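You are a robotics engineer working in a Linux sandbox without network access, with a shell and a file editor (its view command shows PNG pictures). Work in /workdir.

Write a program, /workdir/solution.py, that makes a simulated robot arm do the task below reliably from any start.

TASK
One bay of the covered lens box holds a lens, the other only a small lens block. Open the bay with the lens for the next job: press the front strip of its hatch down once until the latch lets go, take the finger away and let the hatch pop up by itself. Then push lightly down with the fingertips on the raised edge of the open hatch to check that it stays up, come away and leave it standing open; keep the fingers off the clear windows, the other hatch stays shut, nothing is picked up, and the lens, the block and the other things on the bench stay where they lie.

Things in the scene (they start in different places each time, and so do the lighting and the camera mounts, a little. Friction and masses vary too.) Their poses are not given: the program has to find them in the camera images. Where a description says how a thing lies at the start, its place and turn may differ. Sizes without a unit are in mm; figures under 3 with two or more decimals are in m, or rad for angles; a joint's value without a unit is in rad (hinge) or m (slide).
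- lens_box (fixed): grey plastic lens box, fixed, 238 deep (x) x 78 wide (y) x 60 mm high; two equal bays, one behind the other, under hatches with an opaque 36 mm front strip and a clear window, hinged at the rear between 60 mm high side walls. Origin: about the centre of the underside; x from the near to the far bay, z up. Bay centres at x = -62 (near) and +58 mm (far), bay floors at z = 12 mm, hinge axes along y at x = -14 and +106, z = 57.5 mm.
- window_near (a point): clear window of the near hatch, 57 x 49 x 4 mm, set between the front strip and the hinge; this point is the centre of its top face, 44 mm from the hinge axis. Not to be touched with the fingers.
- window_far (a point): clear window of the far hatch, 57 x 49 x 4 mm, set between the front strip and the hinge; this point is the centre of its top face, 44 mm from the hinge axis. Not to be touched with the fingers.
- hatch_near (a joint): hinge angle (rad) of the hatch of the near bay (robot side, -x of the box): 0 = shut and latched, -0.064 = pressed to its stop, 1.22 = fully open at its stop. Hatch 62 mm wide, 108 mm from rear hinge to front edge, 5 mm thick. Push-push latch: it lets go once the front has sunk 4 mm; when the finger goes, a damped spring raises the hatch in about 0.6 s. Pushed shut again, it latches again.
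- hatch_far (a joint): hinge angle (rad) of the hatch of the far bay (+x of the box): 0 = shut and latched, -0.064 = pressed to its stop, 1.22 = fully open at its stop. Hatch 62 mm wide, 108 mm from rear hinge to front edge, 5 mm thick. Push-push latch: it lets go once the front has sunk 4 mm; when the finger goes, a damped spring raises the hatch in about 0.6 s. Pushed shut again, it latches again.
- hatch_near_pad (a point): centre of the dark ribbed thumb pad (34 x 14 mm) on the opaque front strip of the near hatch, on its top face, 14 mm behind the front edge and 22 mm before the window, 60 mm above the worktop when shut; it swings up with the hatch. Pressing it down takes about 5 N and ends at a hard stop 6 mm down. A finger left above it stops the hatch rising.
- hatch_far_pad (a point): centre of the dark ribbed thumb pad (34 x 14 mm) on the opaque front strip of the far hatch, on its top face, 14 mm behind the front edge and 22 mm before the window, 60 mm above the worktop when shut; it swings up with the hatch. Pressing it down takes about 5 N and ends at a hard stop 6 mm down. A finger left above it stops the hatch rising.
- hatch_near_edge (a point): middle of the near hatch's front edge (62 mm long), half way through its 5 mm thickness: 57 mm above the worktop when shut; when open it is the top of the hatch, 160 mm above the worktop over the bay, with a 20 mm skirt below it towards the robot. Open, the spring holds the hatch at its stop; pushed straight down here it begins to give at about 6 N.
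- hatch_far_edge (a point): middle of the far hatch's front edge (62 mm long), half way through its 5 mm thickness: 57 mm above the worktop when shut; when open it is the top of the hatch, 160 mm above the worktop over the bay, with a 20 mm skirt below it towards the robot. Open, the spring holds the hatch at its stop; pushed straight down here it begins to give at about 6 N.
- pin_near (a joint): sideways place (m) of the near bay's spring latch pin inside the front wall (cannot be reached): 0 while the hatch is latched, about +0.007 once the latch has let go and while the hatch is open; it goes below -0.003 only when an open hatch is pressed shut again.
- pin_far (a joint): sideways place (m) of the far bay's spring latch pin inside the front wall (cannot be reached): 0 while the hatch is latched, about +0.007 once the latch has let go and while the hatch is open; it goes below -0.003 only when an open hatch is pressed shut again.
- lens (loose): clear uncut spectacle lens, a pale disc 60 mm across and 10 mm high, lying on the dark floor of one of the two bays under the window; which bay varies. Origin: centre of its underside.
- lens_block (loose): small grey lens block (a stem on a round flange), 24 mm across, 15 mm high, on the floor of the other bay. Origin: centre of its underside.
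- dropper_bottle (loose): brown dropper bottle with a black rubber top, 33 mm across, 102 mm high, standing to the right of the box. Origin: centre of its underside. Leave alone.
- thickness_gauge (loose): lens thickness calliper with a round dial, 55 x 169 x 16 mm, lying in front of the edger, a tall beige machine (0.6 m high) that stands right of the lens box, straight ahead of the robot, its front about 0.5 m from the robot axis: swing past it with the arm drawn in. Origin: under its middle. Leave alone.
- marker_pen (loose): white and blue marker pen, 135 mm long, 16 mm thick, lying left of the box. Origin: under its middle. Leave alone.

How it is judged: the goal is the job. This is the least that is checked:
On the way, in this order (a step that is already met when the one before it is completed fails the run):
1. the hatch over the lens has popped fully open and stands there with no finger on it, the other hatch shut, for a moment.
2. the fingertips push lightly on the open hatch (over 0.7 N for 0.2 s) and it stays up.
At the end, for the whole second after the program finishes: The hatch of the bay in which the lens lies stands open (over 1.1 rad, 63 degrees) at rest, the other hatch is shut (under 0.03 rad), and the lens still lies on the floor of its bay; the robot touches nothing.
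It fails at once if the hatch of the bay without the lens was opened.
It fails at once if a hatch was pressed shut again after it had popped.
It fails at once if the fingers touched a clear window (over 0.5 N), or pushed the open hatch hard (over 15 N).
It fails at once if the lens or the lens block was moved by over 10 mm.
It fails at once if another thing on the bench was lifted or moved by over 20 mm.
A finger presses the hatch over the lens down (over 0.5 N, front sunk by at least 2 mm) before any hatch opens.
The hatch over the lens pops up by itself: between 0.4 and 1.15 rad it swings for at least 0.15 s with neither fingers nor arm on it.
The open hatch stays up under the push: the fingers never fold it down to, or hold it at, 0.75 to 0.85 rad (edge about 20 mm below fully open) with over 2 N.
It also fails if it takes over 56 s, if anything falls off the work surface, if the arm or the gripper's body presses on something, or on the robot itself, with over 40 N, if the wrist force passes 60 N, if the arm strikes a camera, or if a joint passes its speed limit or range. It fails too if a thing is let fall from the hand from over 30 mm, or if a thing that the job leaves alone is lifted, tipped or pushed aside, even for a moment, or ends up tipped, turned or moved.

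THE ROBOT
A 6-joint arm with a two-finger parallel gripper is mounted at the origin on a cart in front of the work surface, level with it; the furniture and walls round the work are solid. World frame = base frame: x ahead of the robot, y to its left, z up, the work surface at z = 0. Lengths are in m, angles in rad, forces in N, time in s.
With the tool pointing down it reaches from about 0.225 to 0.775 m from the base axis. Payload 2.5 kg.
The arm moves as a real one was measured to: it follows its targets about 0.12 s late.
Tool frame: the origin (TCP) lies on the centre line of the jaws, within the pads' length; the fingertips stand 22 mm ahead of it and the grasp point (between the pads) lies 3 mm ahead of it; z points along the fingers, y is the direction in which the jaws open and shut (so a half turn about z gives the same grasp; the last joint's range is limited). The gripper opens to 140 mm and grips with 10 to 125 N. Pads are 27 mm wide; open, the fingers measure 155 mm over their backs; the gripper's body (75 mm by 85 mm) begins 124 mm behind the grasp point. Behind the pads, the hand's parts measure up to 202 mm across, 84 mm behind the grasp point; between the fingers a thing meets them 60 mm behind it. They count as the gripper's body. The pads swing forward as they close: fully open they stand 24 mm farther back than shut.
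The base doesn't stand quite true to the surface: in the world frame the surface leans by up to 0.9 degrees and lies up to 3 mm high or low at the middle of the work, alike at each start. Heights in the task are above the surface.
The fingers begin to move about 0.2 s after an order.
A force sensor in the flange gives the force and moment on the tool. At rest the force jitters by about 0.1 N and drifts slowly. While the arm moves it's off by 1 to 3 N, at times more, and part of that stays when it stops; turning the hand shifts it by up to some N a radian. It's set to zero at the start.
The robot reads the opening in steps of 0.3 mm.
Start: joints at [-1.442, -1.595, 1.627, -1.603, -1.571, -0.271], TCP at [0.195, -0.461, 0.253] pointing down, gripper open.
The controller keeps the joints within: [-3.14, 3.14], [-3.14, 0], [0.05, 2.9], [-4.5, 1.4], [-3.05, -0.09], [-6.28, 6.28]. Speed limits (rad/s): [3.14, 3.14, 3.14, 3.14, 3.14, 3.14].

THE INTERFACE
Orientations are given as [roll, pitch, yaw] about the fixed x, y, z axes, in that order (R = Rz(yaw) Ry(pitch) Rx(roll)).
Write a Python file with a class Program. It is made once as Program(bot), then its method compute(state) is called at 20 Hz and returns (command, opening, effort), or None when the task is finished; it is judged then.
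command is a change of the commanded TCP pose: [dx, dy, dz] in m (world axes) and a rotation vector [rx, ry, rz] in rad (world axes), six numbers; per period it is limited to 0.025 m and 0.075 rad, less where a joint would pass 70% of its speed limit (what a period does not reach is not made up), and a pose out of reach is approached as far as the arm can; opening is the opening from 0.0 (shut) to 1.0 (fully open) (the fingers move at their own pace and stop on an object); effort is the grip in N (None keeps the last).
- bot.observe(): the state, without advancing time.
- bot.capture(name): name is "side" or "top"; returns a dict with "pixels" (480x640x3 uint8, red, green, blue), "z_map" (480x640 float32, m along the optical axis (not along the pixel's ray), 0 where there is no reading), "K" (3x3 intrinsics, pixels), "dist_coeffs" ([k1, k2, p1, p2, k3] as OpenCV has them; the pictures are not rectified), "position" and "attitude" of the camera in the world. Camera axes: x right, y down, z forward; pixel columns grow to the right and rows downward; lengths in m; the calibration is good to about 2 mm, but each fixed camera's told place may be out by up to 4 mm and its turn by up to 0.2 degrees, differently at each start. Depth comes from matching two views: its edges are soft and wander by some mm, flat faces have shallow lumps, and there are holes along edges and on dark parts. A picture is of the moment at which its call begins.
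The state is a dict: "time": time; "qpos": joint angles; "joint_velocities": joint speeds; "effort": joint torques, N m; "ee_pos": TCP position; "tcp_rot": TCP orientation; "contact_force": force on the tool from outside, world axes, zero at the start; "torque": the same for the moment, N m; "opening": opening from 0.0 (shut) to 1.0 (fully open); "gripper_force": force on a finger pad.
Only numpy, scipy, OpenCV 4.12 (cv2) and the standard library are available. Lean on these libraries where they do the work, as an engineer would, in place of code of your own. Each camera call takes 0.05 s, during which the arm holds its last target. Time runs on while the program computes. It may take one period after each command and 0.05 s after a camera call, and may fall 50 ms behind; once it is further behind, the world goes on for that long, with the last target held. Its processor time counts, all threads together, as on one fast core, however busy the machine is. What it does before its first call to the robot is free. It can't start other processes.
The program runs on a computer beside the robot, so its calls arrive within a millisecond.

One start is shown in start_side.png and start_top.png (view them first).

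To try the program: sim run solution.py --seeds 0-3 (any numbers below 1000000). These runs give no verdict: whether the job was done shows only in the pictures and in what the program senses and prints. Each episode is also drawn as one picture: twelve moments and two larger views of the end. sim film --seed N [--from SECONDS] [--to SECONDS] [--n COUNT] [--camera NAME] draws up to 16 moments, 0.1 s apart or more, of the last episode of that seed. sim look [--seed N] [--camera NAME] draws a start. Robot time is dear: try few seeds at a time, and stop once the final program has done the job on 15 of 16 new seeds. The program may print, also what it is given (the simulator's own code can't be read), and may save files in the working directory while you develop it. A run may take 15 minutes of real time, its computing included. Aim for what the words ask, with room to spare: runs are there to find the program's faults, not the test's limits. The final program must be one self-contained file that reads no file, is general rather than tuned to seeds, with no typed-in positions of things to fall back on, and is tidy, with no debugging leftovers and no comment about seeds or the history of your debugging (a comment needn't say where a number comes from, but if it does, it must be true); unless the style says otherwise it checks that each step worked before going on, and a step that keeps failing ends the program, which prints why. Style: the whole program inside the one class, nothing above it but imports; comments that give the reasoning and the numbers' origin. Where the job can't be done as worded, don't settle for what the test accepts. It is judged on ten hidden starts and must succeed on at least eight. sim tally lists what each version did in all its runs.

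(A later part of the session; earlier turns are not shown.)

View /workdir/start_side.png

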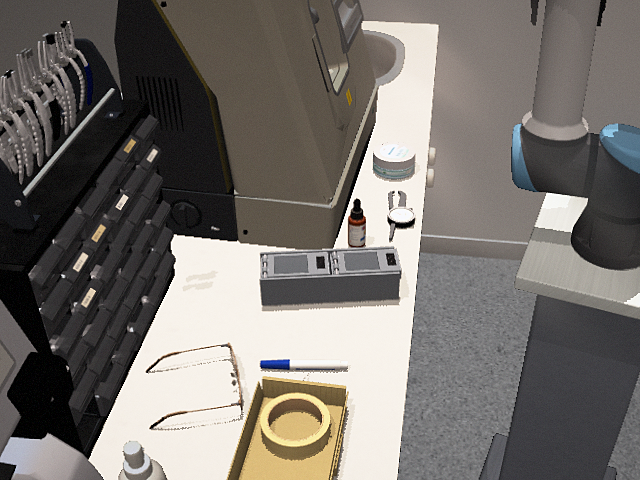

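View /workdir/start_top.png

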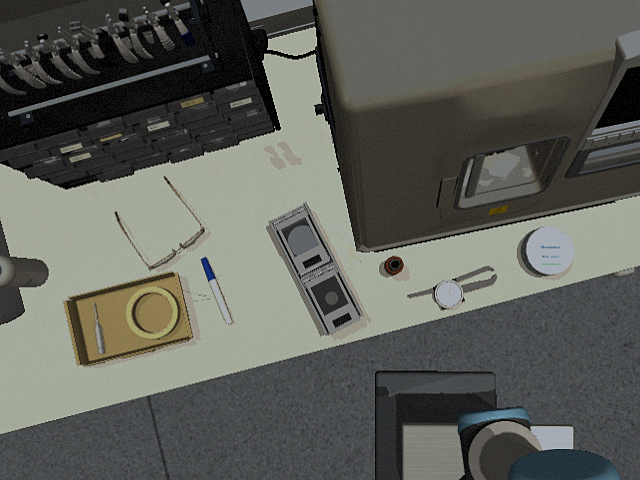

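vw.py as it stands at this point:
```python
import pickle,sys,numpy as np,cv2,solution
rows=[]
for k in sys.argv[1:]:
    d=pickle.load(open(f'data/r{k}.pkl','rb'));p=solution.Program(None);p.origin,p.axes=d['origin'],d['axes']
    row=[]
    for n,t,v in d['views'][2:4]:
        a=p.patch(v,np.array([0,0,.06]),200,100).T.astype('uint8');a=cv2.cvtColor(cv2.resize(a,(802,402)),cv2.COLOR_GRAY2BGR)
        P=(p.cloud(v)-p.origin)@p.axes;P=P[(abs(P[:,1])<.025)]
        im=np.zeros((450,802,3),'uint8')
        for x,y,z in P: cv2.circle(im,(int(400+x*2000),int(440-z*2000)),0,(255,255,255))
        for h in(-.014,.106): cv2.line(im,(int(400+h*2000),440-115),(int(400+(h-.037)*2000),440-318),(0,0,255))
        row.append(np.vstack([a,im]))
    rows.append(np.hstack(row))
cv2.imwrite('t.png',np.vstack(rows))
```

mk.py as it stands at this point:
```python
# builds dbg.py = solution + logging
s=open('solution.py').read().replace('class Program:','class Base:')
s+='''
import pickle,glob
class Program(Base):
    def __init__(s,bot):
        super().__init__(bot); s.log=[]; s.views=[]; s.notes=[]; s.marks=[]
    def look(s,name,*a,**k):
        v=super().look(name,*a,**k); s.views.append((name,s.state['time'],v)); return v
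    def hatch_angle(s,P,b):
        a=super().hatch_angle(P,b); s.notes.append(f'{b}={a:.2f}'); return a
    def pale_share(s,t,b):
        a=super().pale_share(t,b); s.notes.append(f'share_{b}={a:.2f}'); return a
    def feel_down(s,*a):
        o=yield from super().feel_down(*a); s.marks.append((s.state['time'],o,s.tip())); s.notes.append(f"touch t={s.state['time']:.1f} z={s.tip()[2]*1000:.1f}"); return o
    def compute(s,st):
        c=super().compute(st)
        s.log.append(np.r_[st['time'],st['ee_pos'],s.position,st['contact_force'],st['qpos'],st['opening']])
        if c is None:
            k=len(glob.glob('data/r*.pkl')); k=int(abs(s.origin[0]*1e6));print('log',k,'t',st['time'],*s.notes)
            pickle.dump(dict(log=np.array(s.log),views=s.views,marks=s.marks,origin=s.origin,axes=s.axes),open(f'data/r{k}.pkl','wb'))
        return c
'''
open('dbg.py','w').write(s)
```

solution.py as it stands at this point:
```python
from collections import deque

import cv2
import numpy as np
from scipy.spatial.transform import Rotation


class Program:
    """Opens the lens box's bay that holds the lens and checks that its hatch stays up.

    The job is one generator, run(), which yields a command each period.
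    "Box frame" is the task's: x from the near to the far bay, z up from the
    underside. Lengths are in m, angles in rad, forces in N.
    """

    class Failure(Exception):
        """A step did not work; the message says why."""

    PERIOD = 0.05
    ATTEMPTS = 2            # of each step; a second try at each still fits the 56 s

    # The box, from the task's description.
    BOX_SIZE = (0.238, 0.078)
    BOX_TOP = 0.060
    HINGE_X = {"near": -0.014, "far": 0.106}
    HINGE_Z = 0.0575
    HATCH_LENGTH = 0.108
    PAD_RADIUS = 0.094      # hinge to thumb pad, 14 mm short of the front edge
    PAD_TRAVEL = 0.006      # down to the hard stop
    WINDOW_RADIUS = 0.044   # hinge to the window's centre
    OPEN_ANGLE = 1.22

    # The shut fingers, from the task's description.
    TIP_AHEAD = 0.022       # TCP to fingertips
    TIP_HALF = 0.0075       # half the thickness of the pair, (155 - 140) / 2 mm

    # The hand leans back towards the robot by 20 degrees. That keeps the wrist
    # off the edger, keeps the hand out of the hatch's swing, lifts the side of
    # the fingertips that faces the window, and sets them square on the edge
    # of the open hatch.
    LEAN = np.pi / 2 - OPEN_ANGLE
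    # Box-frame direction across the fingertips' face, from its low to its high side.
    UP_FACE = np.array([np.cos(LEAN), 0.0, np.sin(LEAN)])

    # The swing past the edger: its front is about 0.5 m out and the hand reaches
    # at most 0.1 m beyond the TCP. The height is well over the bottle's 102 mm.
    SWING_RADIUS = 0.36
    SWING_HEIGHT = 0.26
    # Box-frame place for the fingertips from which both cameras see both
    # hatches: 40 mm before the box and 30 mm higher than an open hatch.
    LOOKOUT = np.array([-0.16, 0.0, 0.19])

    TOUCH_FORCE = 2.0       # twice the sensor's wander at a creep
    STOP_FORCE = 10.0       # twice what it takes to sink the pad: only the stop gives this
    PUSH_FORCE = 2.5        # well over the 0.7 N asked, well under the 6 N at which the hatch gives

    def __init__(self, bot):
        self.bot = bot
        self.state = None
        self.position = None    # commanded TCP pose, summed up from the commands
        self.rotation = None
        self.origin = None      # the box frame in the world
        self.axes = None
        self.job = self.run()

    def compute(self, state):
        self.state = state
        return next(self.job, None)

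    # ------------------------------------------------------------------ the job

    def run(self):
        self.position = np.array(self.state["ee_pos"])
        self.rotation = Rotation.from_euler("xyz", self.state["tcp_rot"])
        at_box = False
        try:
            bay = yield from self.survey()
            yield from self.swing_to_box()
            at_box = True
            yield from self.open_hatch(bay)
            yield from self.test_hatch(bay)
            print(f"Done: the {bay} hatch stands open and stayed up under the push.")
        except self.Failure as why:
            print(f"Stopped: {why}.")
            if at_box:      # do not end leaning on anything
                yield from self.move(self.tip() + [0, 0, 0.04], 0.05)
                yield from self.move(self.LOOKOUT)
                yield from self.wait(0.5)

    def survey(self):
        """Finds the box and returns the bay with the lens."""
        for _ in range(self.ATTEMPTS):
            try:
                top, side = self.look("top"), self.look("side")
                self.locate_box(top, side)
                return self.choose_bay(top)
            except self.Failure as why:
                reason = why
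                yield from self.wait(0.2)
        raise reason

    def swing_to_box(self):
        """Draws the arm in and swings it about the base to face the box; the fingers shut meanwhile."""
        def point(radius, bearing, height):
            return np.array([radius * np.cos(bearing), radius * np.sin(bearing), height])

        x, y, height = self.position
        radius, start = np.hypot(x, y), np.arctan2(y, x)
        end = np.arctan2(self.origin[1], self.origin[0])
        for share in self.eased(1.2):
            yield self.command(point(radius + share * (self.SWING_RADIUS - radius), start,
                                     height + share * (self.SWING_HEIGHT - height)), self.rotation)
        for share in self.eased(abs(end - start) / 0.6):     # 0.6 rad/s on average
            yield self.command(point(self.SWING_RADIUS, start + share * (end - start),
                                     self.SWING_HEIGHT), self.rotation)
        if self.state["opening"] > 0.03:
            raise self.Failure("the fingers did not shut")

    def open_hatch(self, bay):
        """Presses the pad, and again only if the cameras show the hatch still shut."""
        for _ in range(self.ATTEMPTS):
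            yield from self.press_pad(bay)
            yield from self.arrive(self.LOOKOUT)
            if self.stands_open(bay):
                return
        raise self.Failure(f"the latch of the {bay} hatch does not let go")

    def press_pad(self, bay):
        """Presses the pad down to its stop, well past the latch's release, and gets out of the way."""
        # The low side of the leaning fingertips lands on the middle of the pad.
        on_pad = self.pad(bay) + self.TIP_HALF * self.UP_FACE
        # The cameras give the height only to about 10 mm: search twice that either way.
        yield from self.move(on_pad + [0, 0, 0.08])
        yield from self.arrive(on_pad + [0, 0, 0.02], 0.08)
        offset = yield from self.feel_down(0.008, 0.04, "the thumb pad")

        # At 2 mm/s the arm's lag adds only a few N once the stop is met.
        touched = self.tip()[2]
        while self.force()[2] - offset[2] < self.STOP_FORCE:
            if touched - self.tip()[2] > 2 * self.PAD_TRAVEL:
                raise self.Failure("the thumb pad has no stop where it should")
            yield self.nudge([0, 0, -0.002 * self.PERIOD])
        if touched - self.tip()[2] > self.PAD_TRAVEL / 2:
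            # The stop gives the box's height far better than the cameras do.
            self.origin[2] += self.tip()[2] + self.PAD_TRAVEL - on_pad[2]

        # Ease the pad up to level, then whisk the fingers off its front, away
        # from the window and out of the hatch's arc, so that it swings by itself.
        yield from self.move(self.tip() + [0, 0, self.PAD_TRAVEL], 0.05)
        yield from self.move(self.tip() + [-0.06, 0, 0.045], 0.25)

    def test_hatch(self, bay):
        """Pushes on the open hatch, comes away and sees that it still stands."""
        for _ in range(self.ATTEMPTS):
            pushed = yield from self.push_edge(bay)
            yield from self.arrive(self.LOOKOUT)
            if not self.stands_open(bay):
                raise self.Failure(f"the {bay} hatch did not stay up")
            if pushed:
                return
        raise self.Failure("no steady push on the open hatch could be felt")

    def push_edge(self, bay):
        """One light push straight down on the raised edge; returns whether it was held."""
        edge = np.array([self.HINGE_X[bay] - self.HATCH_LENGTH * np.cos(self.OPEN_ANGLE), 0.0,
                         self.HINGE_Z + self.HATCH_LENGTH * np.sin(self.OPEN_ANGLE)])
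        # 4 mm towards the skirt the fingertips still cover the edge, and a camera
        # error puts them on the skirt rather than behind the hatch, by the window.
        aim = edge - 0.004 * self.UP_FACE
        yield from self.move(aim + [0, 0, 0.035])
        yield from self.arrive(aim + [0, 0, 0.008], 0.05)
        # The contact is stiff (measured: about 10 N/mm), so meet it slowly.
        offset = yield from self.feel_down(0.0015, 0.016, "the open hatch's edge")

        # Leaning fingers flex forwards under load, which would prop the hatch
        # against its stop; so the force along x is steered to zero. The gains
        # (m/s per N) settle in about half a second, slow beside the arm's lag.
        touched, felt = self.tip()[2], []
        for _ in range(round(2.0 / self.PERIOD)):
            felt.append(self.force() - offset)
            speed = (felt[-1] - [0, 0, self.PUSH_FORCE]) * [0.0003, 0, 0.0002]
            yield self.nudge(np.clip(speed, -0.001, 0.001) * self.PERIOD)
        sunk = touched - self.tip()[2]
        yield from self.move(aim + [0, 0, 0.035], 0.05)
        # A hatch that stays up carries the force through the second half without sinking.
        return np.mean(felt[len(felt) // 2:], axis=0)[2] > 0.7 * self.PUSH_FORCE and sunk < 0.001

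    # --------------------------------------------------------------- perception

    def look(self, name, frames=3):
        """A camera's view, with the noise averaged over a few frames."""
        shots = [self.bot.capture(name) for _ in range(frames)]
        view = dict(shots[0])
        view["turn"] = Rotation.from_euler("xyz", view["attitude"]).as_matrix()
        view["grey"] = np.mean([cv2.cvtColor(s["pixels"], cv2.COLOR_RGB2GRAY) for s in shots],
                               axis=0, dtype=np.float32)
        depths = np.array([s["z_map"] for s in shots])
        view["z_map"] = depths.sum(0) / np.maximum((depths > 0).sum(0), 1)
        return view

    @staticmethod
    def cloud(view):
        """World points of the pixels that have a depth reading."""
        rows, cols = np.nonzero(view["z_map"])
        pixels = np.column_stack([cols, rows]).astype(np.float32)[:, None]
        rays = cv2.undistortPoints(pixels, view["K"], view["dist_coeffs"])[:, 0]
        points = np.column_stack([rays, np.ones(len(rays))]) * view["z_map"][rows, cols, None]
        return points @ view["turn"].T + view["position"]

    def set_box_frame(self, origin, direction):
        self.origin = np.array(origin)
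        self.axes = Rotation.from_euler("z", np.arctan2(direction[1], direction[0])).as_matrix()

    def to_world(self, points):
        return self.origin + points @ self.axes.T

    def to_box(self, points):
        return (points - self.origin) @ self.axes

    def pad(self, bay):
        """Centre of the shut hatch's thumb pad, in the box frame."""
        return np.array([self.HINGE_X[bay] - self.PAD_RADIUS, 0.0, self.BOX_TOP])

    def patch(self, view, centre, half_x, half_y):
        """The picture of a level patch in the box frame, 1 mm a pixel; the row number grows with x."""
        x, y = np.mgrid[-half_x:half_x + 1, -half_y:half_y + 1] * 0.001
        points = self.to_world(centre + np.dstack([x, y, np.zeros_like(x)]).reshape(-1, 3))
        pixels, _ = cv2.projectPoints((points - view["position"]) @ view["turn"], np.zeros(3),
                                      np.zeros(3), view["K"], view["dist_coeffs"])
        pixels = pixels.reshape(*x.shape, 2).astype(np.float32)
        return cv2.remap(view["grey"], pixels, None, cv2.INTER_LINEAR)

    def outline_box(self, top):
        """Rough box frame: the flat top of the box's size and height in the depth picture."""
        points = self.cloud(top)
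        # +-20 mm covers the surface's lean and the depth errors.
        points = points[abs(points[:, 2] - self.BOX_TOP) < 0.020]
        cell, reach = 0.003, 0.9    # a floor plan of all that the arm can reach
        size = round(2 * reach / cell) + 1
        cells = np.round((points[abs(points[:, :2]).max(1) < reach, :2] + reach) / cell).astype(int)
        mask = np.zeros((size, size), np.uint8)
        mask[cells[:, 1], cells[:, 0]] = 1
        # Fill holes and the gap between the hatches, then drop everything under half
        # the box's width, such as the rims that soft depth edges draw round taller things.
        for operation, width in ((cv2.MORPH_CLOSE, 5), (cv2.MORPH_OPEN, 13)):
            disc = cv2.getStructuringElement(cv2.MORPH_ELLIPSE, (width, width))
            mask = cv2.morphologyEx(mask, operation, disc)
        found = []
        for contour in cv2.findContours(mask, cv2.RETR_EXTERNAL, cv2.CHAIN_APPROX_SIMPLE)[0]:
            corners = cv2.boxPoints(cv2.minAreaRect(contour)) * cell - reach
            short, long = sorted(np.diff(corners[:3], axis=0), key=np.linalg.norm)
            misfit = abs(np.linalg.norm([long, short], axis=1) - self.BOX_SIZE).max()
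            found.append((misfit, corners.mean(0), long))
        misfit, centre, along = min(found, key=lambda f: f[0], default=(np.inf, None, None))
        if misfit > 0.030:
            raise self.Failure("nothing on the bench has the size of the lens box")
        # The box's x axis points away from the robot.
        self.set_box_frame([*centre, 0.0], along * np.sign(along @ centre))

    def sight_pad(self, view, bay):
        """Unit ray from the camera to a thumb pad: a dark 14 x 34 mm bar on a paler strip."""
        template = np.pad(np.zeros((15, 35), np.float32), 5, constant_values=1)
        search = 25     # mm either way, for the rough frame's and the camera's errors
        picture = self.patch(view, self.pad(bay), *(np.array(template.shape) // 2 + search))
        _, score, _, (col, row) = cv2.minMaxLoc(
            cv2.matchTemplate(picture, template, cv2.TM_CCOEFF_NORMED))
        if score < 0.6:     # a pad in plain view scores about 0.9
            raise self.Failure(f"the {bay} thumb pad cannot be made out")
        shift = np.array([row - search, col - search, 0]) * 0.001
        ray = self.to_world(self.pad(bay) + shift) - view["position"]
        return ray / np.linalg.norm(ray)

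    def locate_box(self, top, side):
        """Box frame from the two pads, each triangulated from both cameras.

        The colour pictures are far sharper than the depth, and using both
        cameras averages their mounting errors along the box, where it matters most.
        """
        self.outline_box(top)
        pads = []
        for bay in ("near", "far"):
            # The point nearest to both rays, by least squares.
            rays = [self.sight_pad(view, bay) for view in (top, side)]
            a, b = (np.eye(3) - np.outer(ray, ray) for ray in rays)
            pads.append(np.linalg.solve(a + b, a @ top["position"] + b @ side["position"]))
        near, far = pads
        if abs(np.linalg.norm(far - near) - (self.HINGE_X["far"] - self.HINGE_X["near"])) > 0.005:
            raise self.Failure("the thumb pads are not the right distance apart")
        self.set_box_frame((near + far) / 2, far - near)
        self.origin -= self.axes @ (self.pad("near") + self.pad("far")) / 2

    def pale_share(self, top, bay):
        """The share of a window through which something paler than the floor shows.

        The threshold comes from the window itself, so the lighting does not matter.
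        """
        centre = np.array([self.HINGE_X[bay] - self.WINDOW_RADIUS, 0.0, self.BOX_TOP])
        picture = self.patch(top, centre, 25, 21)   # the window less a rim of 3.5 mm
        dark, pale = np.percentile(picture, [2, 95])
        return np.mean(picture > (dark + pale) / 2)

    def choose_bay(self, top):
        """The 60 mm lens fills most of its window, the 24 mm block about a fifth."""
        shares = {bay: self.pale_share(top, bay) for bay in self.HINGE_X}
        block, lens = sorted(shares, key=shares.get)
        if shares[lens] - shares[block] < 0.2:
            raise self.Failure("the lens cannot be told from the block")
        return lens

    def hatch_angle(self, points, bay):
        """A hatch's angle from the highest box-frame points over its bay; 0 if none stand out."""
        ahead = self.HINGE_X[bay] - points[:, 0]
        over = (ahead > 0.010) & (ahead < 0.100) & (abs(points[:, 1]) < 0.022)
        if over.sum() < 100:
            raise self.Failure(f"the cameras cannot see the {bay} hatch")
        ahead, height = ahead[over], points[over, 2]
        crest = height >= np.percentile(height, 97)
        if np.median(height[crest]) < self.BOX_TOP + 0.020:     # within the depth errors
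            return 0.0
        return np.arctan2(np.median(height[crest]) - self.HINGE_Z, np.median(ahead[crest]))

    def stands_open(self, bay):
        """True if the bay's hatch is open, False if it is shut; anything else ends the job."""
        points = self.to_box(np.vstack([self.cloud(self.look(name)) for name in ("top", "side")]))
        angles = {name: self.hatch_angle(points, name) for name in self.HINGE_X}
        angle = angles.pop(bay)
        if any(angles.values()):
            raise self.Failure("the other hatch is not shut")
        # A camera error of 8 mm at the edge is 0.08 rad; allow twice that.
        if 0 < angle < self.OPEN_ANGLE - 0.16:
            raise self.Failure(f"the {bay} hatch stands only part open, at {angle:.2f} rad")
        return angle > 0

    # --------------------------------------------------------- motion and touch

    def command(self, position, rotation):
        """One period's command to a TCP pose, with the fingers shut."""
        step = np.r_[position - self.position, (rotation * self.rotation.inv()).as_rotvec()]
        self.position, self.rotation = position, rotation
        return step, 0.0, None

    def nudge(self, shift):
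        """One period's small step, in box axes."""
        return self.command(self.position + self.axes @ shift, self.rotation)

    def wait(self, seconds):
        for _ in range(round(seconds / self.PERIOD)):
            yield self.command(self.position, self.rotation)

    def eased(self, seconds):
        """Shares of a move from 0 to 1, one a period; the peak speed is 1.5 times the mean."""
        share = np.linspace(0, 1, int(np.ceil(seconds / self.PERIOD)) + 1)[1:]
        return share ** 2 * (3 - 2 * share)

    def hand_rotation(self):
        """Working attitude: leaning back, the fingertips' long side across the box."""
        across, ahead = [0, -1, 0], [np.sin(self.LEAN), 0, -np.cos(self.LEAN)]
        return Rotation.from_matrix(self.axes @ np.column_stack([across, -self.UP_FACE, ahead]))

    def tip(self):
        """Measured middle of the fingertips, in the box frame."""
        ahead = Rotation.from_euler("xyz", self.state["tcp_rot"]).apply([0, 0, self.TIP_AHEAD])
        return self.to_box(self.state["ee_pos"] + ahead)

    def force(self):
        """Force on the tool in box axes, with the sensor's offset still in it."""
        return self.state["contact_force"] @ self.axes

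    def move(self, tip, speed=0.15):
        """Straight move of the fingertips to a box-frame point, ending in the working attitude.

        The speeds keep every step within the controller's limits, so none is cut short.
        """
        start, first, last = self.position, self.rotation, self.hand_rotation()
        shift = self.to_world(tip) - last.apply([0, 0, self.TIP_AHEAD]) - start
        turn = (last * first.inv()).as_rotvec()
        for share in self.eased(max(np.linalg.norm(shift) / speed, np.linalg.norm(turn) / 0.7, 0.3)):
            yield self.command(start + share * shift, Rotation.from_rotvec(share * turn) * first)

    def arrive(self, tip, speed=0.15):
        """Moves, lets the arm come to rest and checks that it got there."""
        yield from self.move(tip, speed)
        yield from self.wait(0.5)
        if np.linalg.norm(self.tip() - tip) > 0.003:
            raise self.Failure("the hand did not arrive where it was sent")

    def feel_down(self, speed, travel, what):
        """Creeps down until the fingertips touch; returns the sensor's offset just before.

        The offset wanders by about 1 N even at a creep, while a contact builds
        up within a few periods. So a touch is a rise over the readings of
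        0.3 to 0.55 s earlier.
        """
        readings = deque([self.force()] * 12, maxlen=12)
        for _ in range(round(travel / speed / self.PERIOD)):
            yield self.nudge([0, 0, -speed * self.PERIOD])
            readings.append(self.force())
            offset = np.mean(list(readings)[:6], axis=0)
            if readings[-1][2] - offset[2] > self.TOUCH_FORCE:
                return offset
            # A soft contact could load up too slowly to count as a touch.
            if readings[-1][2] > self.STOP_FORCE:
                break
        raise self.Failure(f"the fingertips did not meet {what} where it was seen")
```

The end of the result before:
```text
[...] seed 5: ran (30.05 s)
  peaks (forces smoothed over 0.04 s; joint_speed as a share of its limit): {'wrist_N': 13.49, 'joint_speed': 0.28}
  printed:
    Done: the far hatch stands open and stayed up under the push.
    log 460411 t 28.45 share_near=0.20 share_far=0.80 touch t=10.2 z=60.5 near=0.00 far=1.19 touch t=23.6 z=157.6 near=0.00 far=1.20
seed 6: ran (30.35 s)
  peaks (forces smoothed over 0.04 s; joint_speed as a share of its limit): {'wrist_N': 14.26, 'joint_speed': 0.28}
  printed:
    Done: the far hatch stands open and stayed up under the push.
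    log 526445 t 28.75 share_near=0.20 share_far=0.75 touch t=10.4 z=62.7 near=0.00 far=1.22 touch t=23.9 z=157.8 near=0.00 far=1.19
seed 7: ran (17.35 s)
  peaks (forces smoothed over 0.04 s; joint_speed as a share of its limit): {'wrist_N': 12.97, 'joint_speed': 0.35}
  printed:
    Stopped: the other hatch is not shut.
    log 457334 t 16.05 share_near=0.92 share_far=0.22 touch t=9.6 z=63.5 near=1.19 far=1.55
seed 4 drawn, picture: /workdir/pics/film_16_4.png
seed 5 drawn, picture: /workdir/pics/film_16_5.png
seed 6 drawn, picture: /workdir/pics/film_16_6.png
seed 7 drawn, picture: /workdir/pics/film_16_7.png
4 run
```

```bash
cd /workdir; python vw.py 494425 457334
```

View /workdir/t.png

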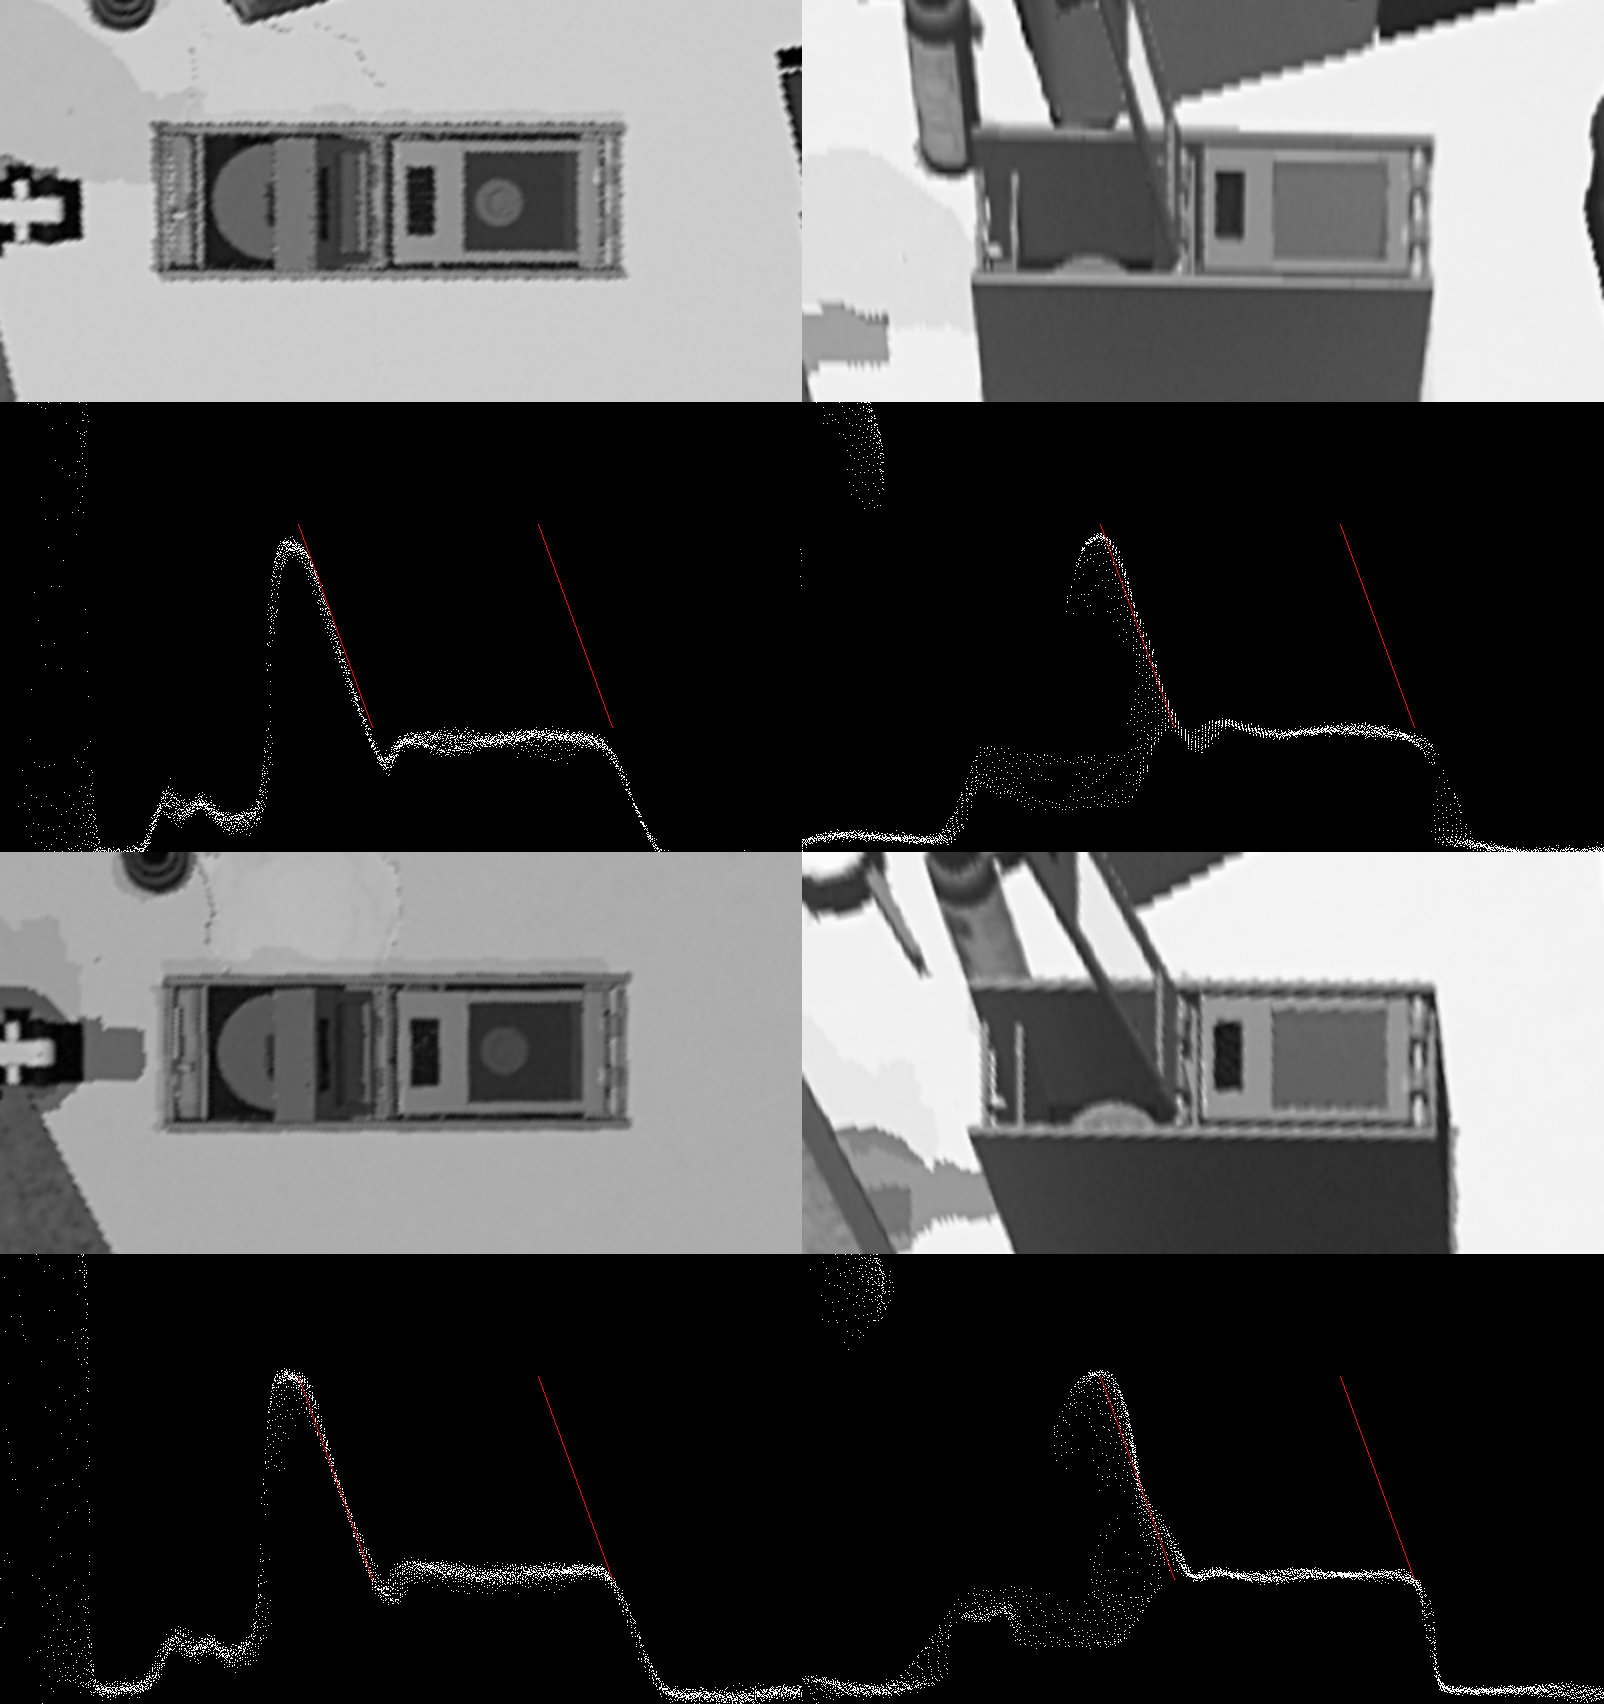

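```bash
cd /workdir; python - <<'E'
s=open('solution.py').read()
s=s.replace("""        over = (ahead > 0.010) & (ahead < 0.100) & (abs(points[:, 1]) < 0.022)
""","""        # The space the hatch can occupy, less a rim for the soft depth edges.
        over = ((ahead > 0.010) & (ahead < 0.100) & (abs(points[:, 1]) < 0.022)
                & (points[:, 2] < self.HINGE_Z + self.HATCH_LENGTH + 0.015))
""")
open('solution.py','w').write(s)
E
cat > ana.py <<'E'
import pickle,glob,sys,numpy as np,solution
from scipy.spatial import cKDTree
np.set_printoptions(suppress=True,linewidth=200,precision=1)
src=open('clr.py').read();exec(src[src.index('a=[0'):src.index('class Bot')])
for f in sorted(glob.glob('data/r*.pkl')):
    d=pickle.load(open(f,'rb'));p=solution.Program(None);p.origin,p.axes=d['origin'],d['axes'];L=d['log']
    V=[v for _,_,v in d['views']]
    Q=p.to_box(np.vstack([p.cloud(v) for v in V[2:4]]))
    hi=Q[(Q[:,0]>.006)&(Q[:,0]<.096)&(abs(Q[:,1])<.022)&(Q[:,2]>.2),2]
    P=np.vstack([p.cloud(v) for v in V[:2]]);P=P[(P[:,2]>.075)&(P[:,0]>.38)&(P[:,2]<.65)&(P[:,1]>-.35)]
    B=p.to_box(P);P=P[~((abs(B[:,0])<.14)&(abs(B[:,1])<.05))];tr=cKDTree(P[::3])
    C=[]
    for r in L[::4]:
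        F=fk(r[10:16]);o=[T[:3,3] for T in F];z=F[5][:3,2]
        seg=[(o[1],o[2],.045),(o[2]-.05*F[2][:3,2],o[3],.045),(o[3]-.05*F[3][:3,2],o[4],.045),(o[4]-.05*z,o[5]-.12*z,.042),(o[5]-.12*z,o[5]+.01*z,.02)]
        C.append([tr.query(np.linspace(A,B,12),k=5)[0][:,-1].min()-r for A,B,r in seg])
    s=f"{f[6:12]} yaw {np.degrees(np.arctan2(p.axes[1,0],p.axes[0,0])):.0f} z0 {p.origin[2]*1e3:.1f} ang {[round(float(p.hatch_angle(Q,b)),2) for b in('near','far')]} overhead {len(hi)} {hi.max(initial=0):.2f} clr {np.min(C,0)*1e3}"
    if len(d['marks'])>1:
        t,o,tip=d['marks'][-1];Fz=L[:,7:10]@p.axes-o;m=(L[:,0]>t+1)&(L[:,0]<t+2);m2=(L[:,0]>t-.2)&(L[:,0]<t+2.5)
        s+=f" edge z {tip[2]*1e3:.1f} hold {Fz[m].mean(0)} min {Fz[m,2].min():.1f} peak {np.linalg.norm(Fz[m2],axis=1).max():.1f}"
    print(s)
E
python ana.py
```

```text
457334 yaw 43 z0 -3.4 ang [1.19, 0.0] overhead 89 1.05 clr [247.7 243.4 191.5 101.1  73.9]
460411 yaw 26 z0 -4.2 ang [0.0, 1.19] overhead 0 0.00 clr [147.9 133.8 115.5  47.1  56. ] edge z 157.6 hold [-0.2 -0.4  2. ] min 1.9 peak 3.7
494425 yaw 29 z0 -3.7 ang [1.19, 0.0] overhead 224 1.05 clr [226.8 218.5 186.1  91.3  76.3]
526445 yaw 32 z0 -4.9 ang [0.0, 1.22] overhead 0 0.00 clr [80.3 61.8 65.6 31.5 50.4] edge z 157.8 hold [-0.1 -0.4  2.4] min 2.2 peak 3.6
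```

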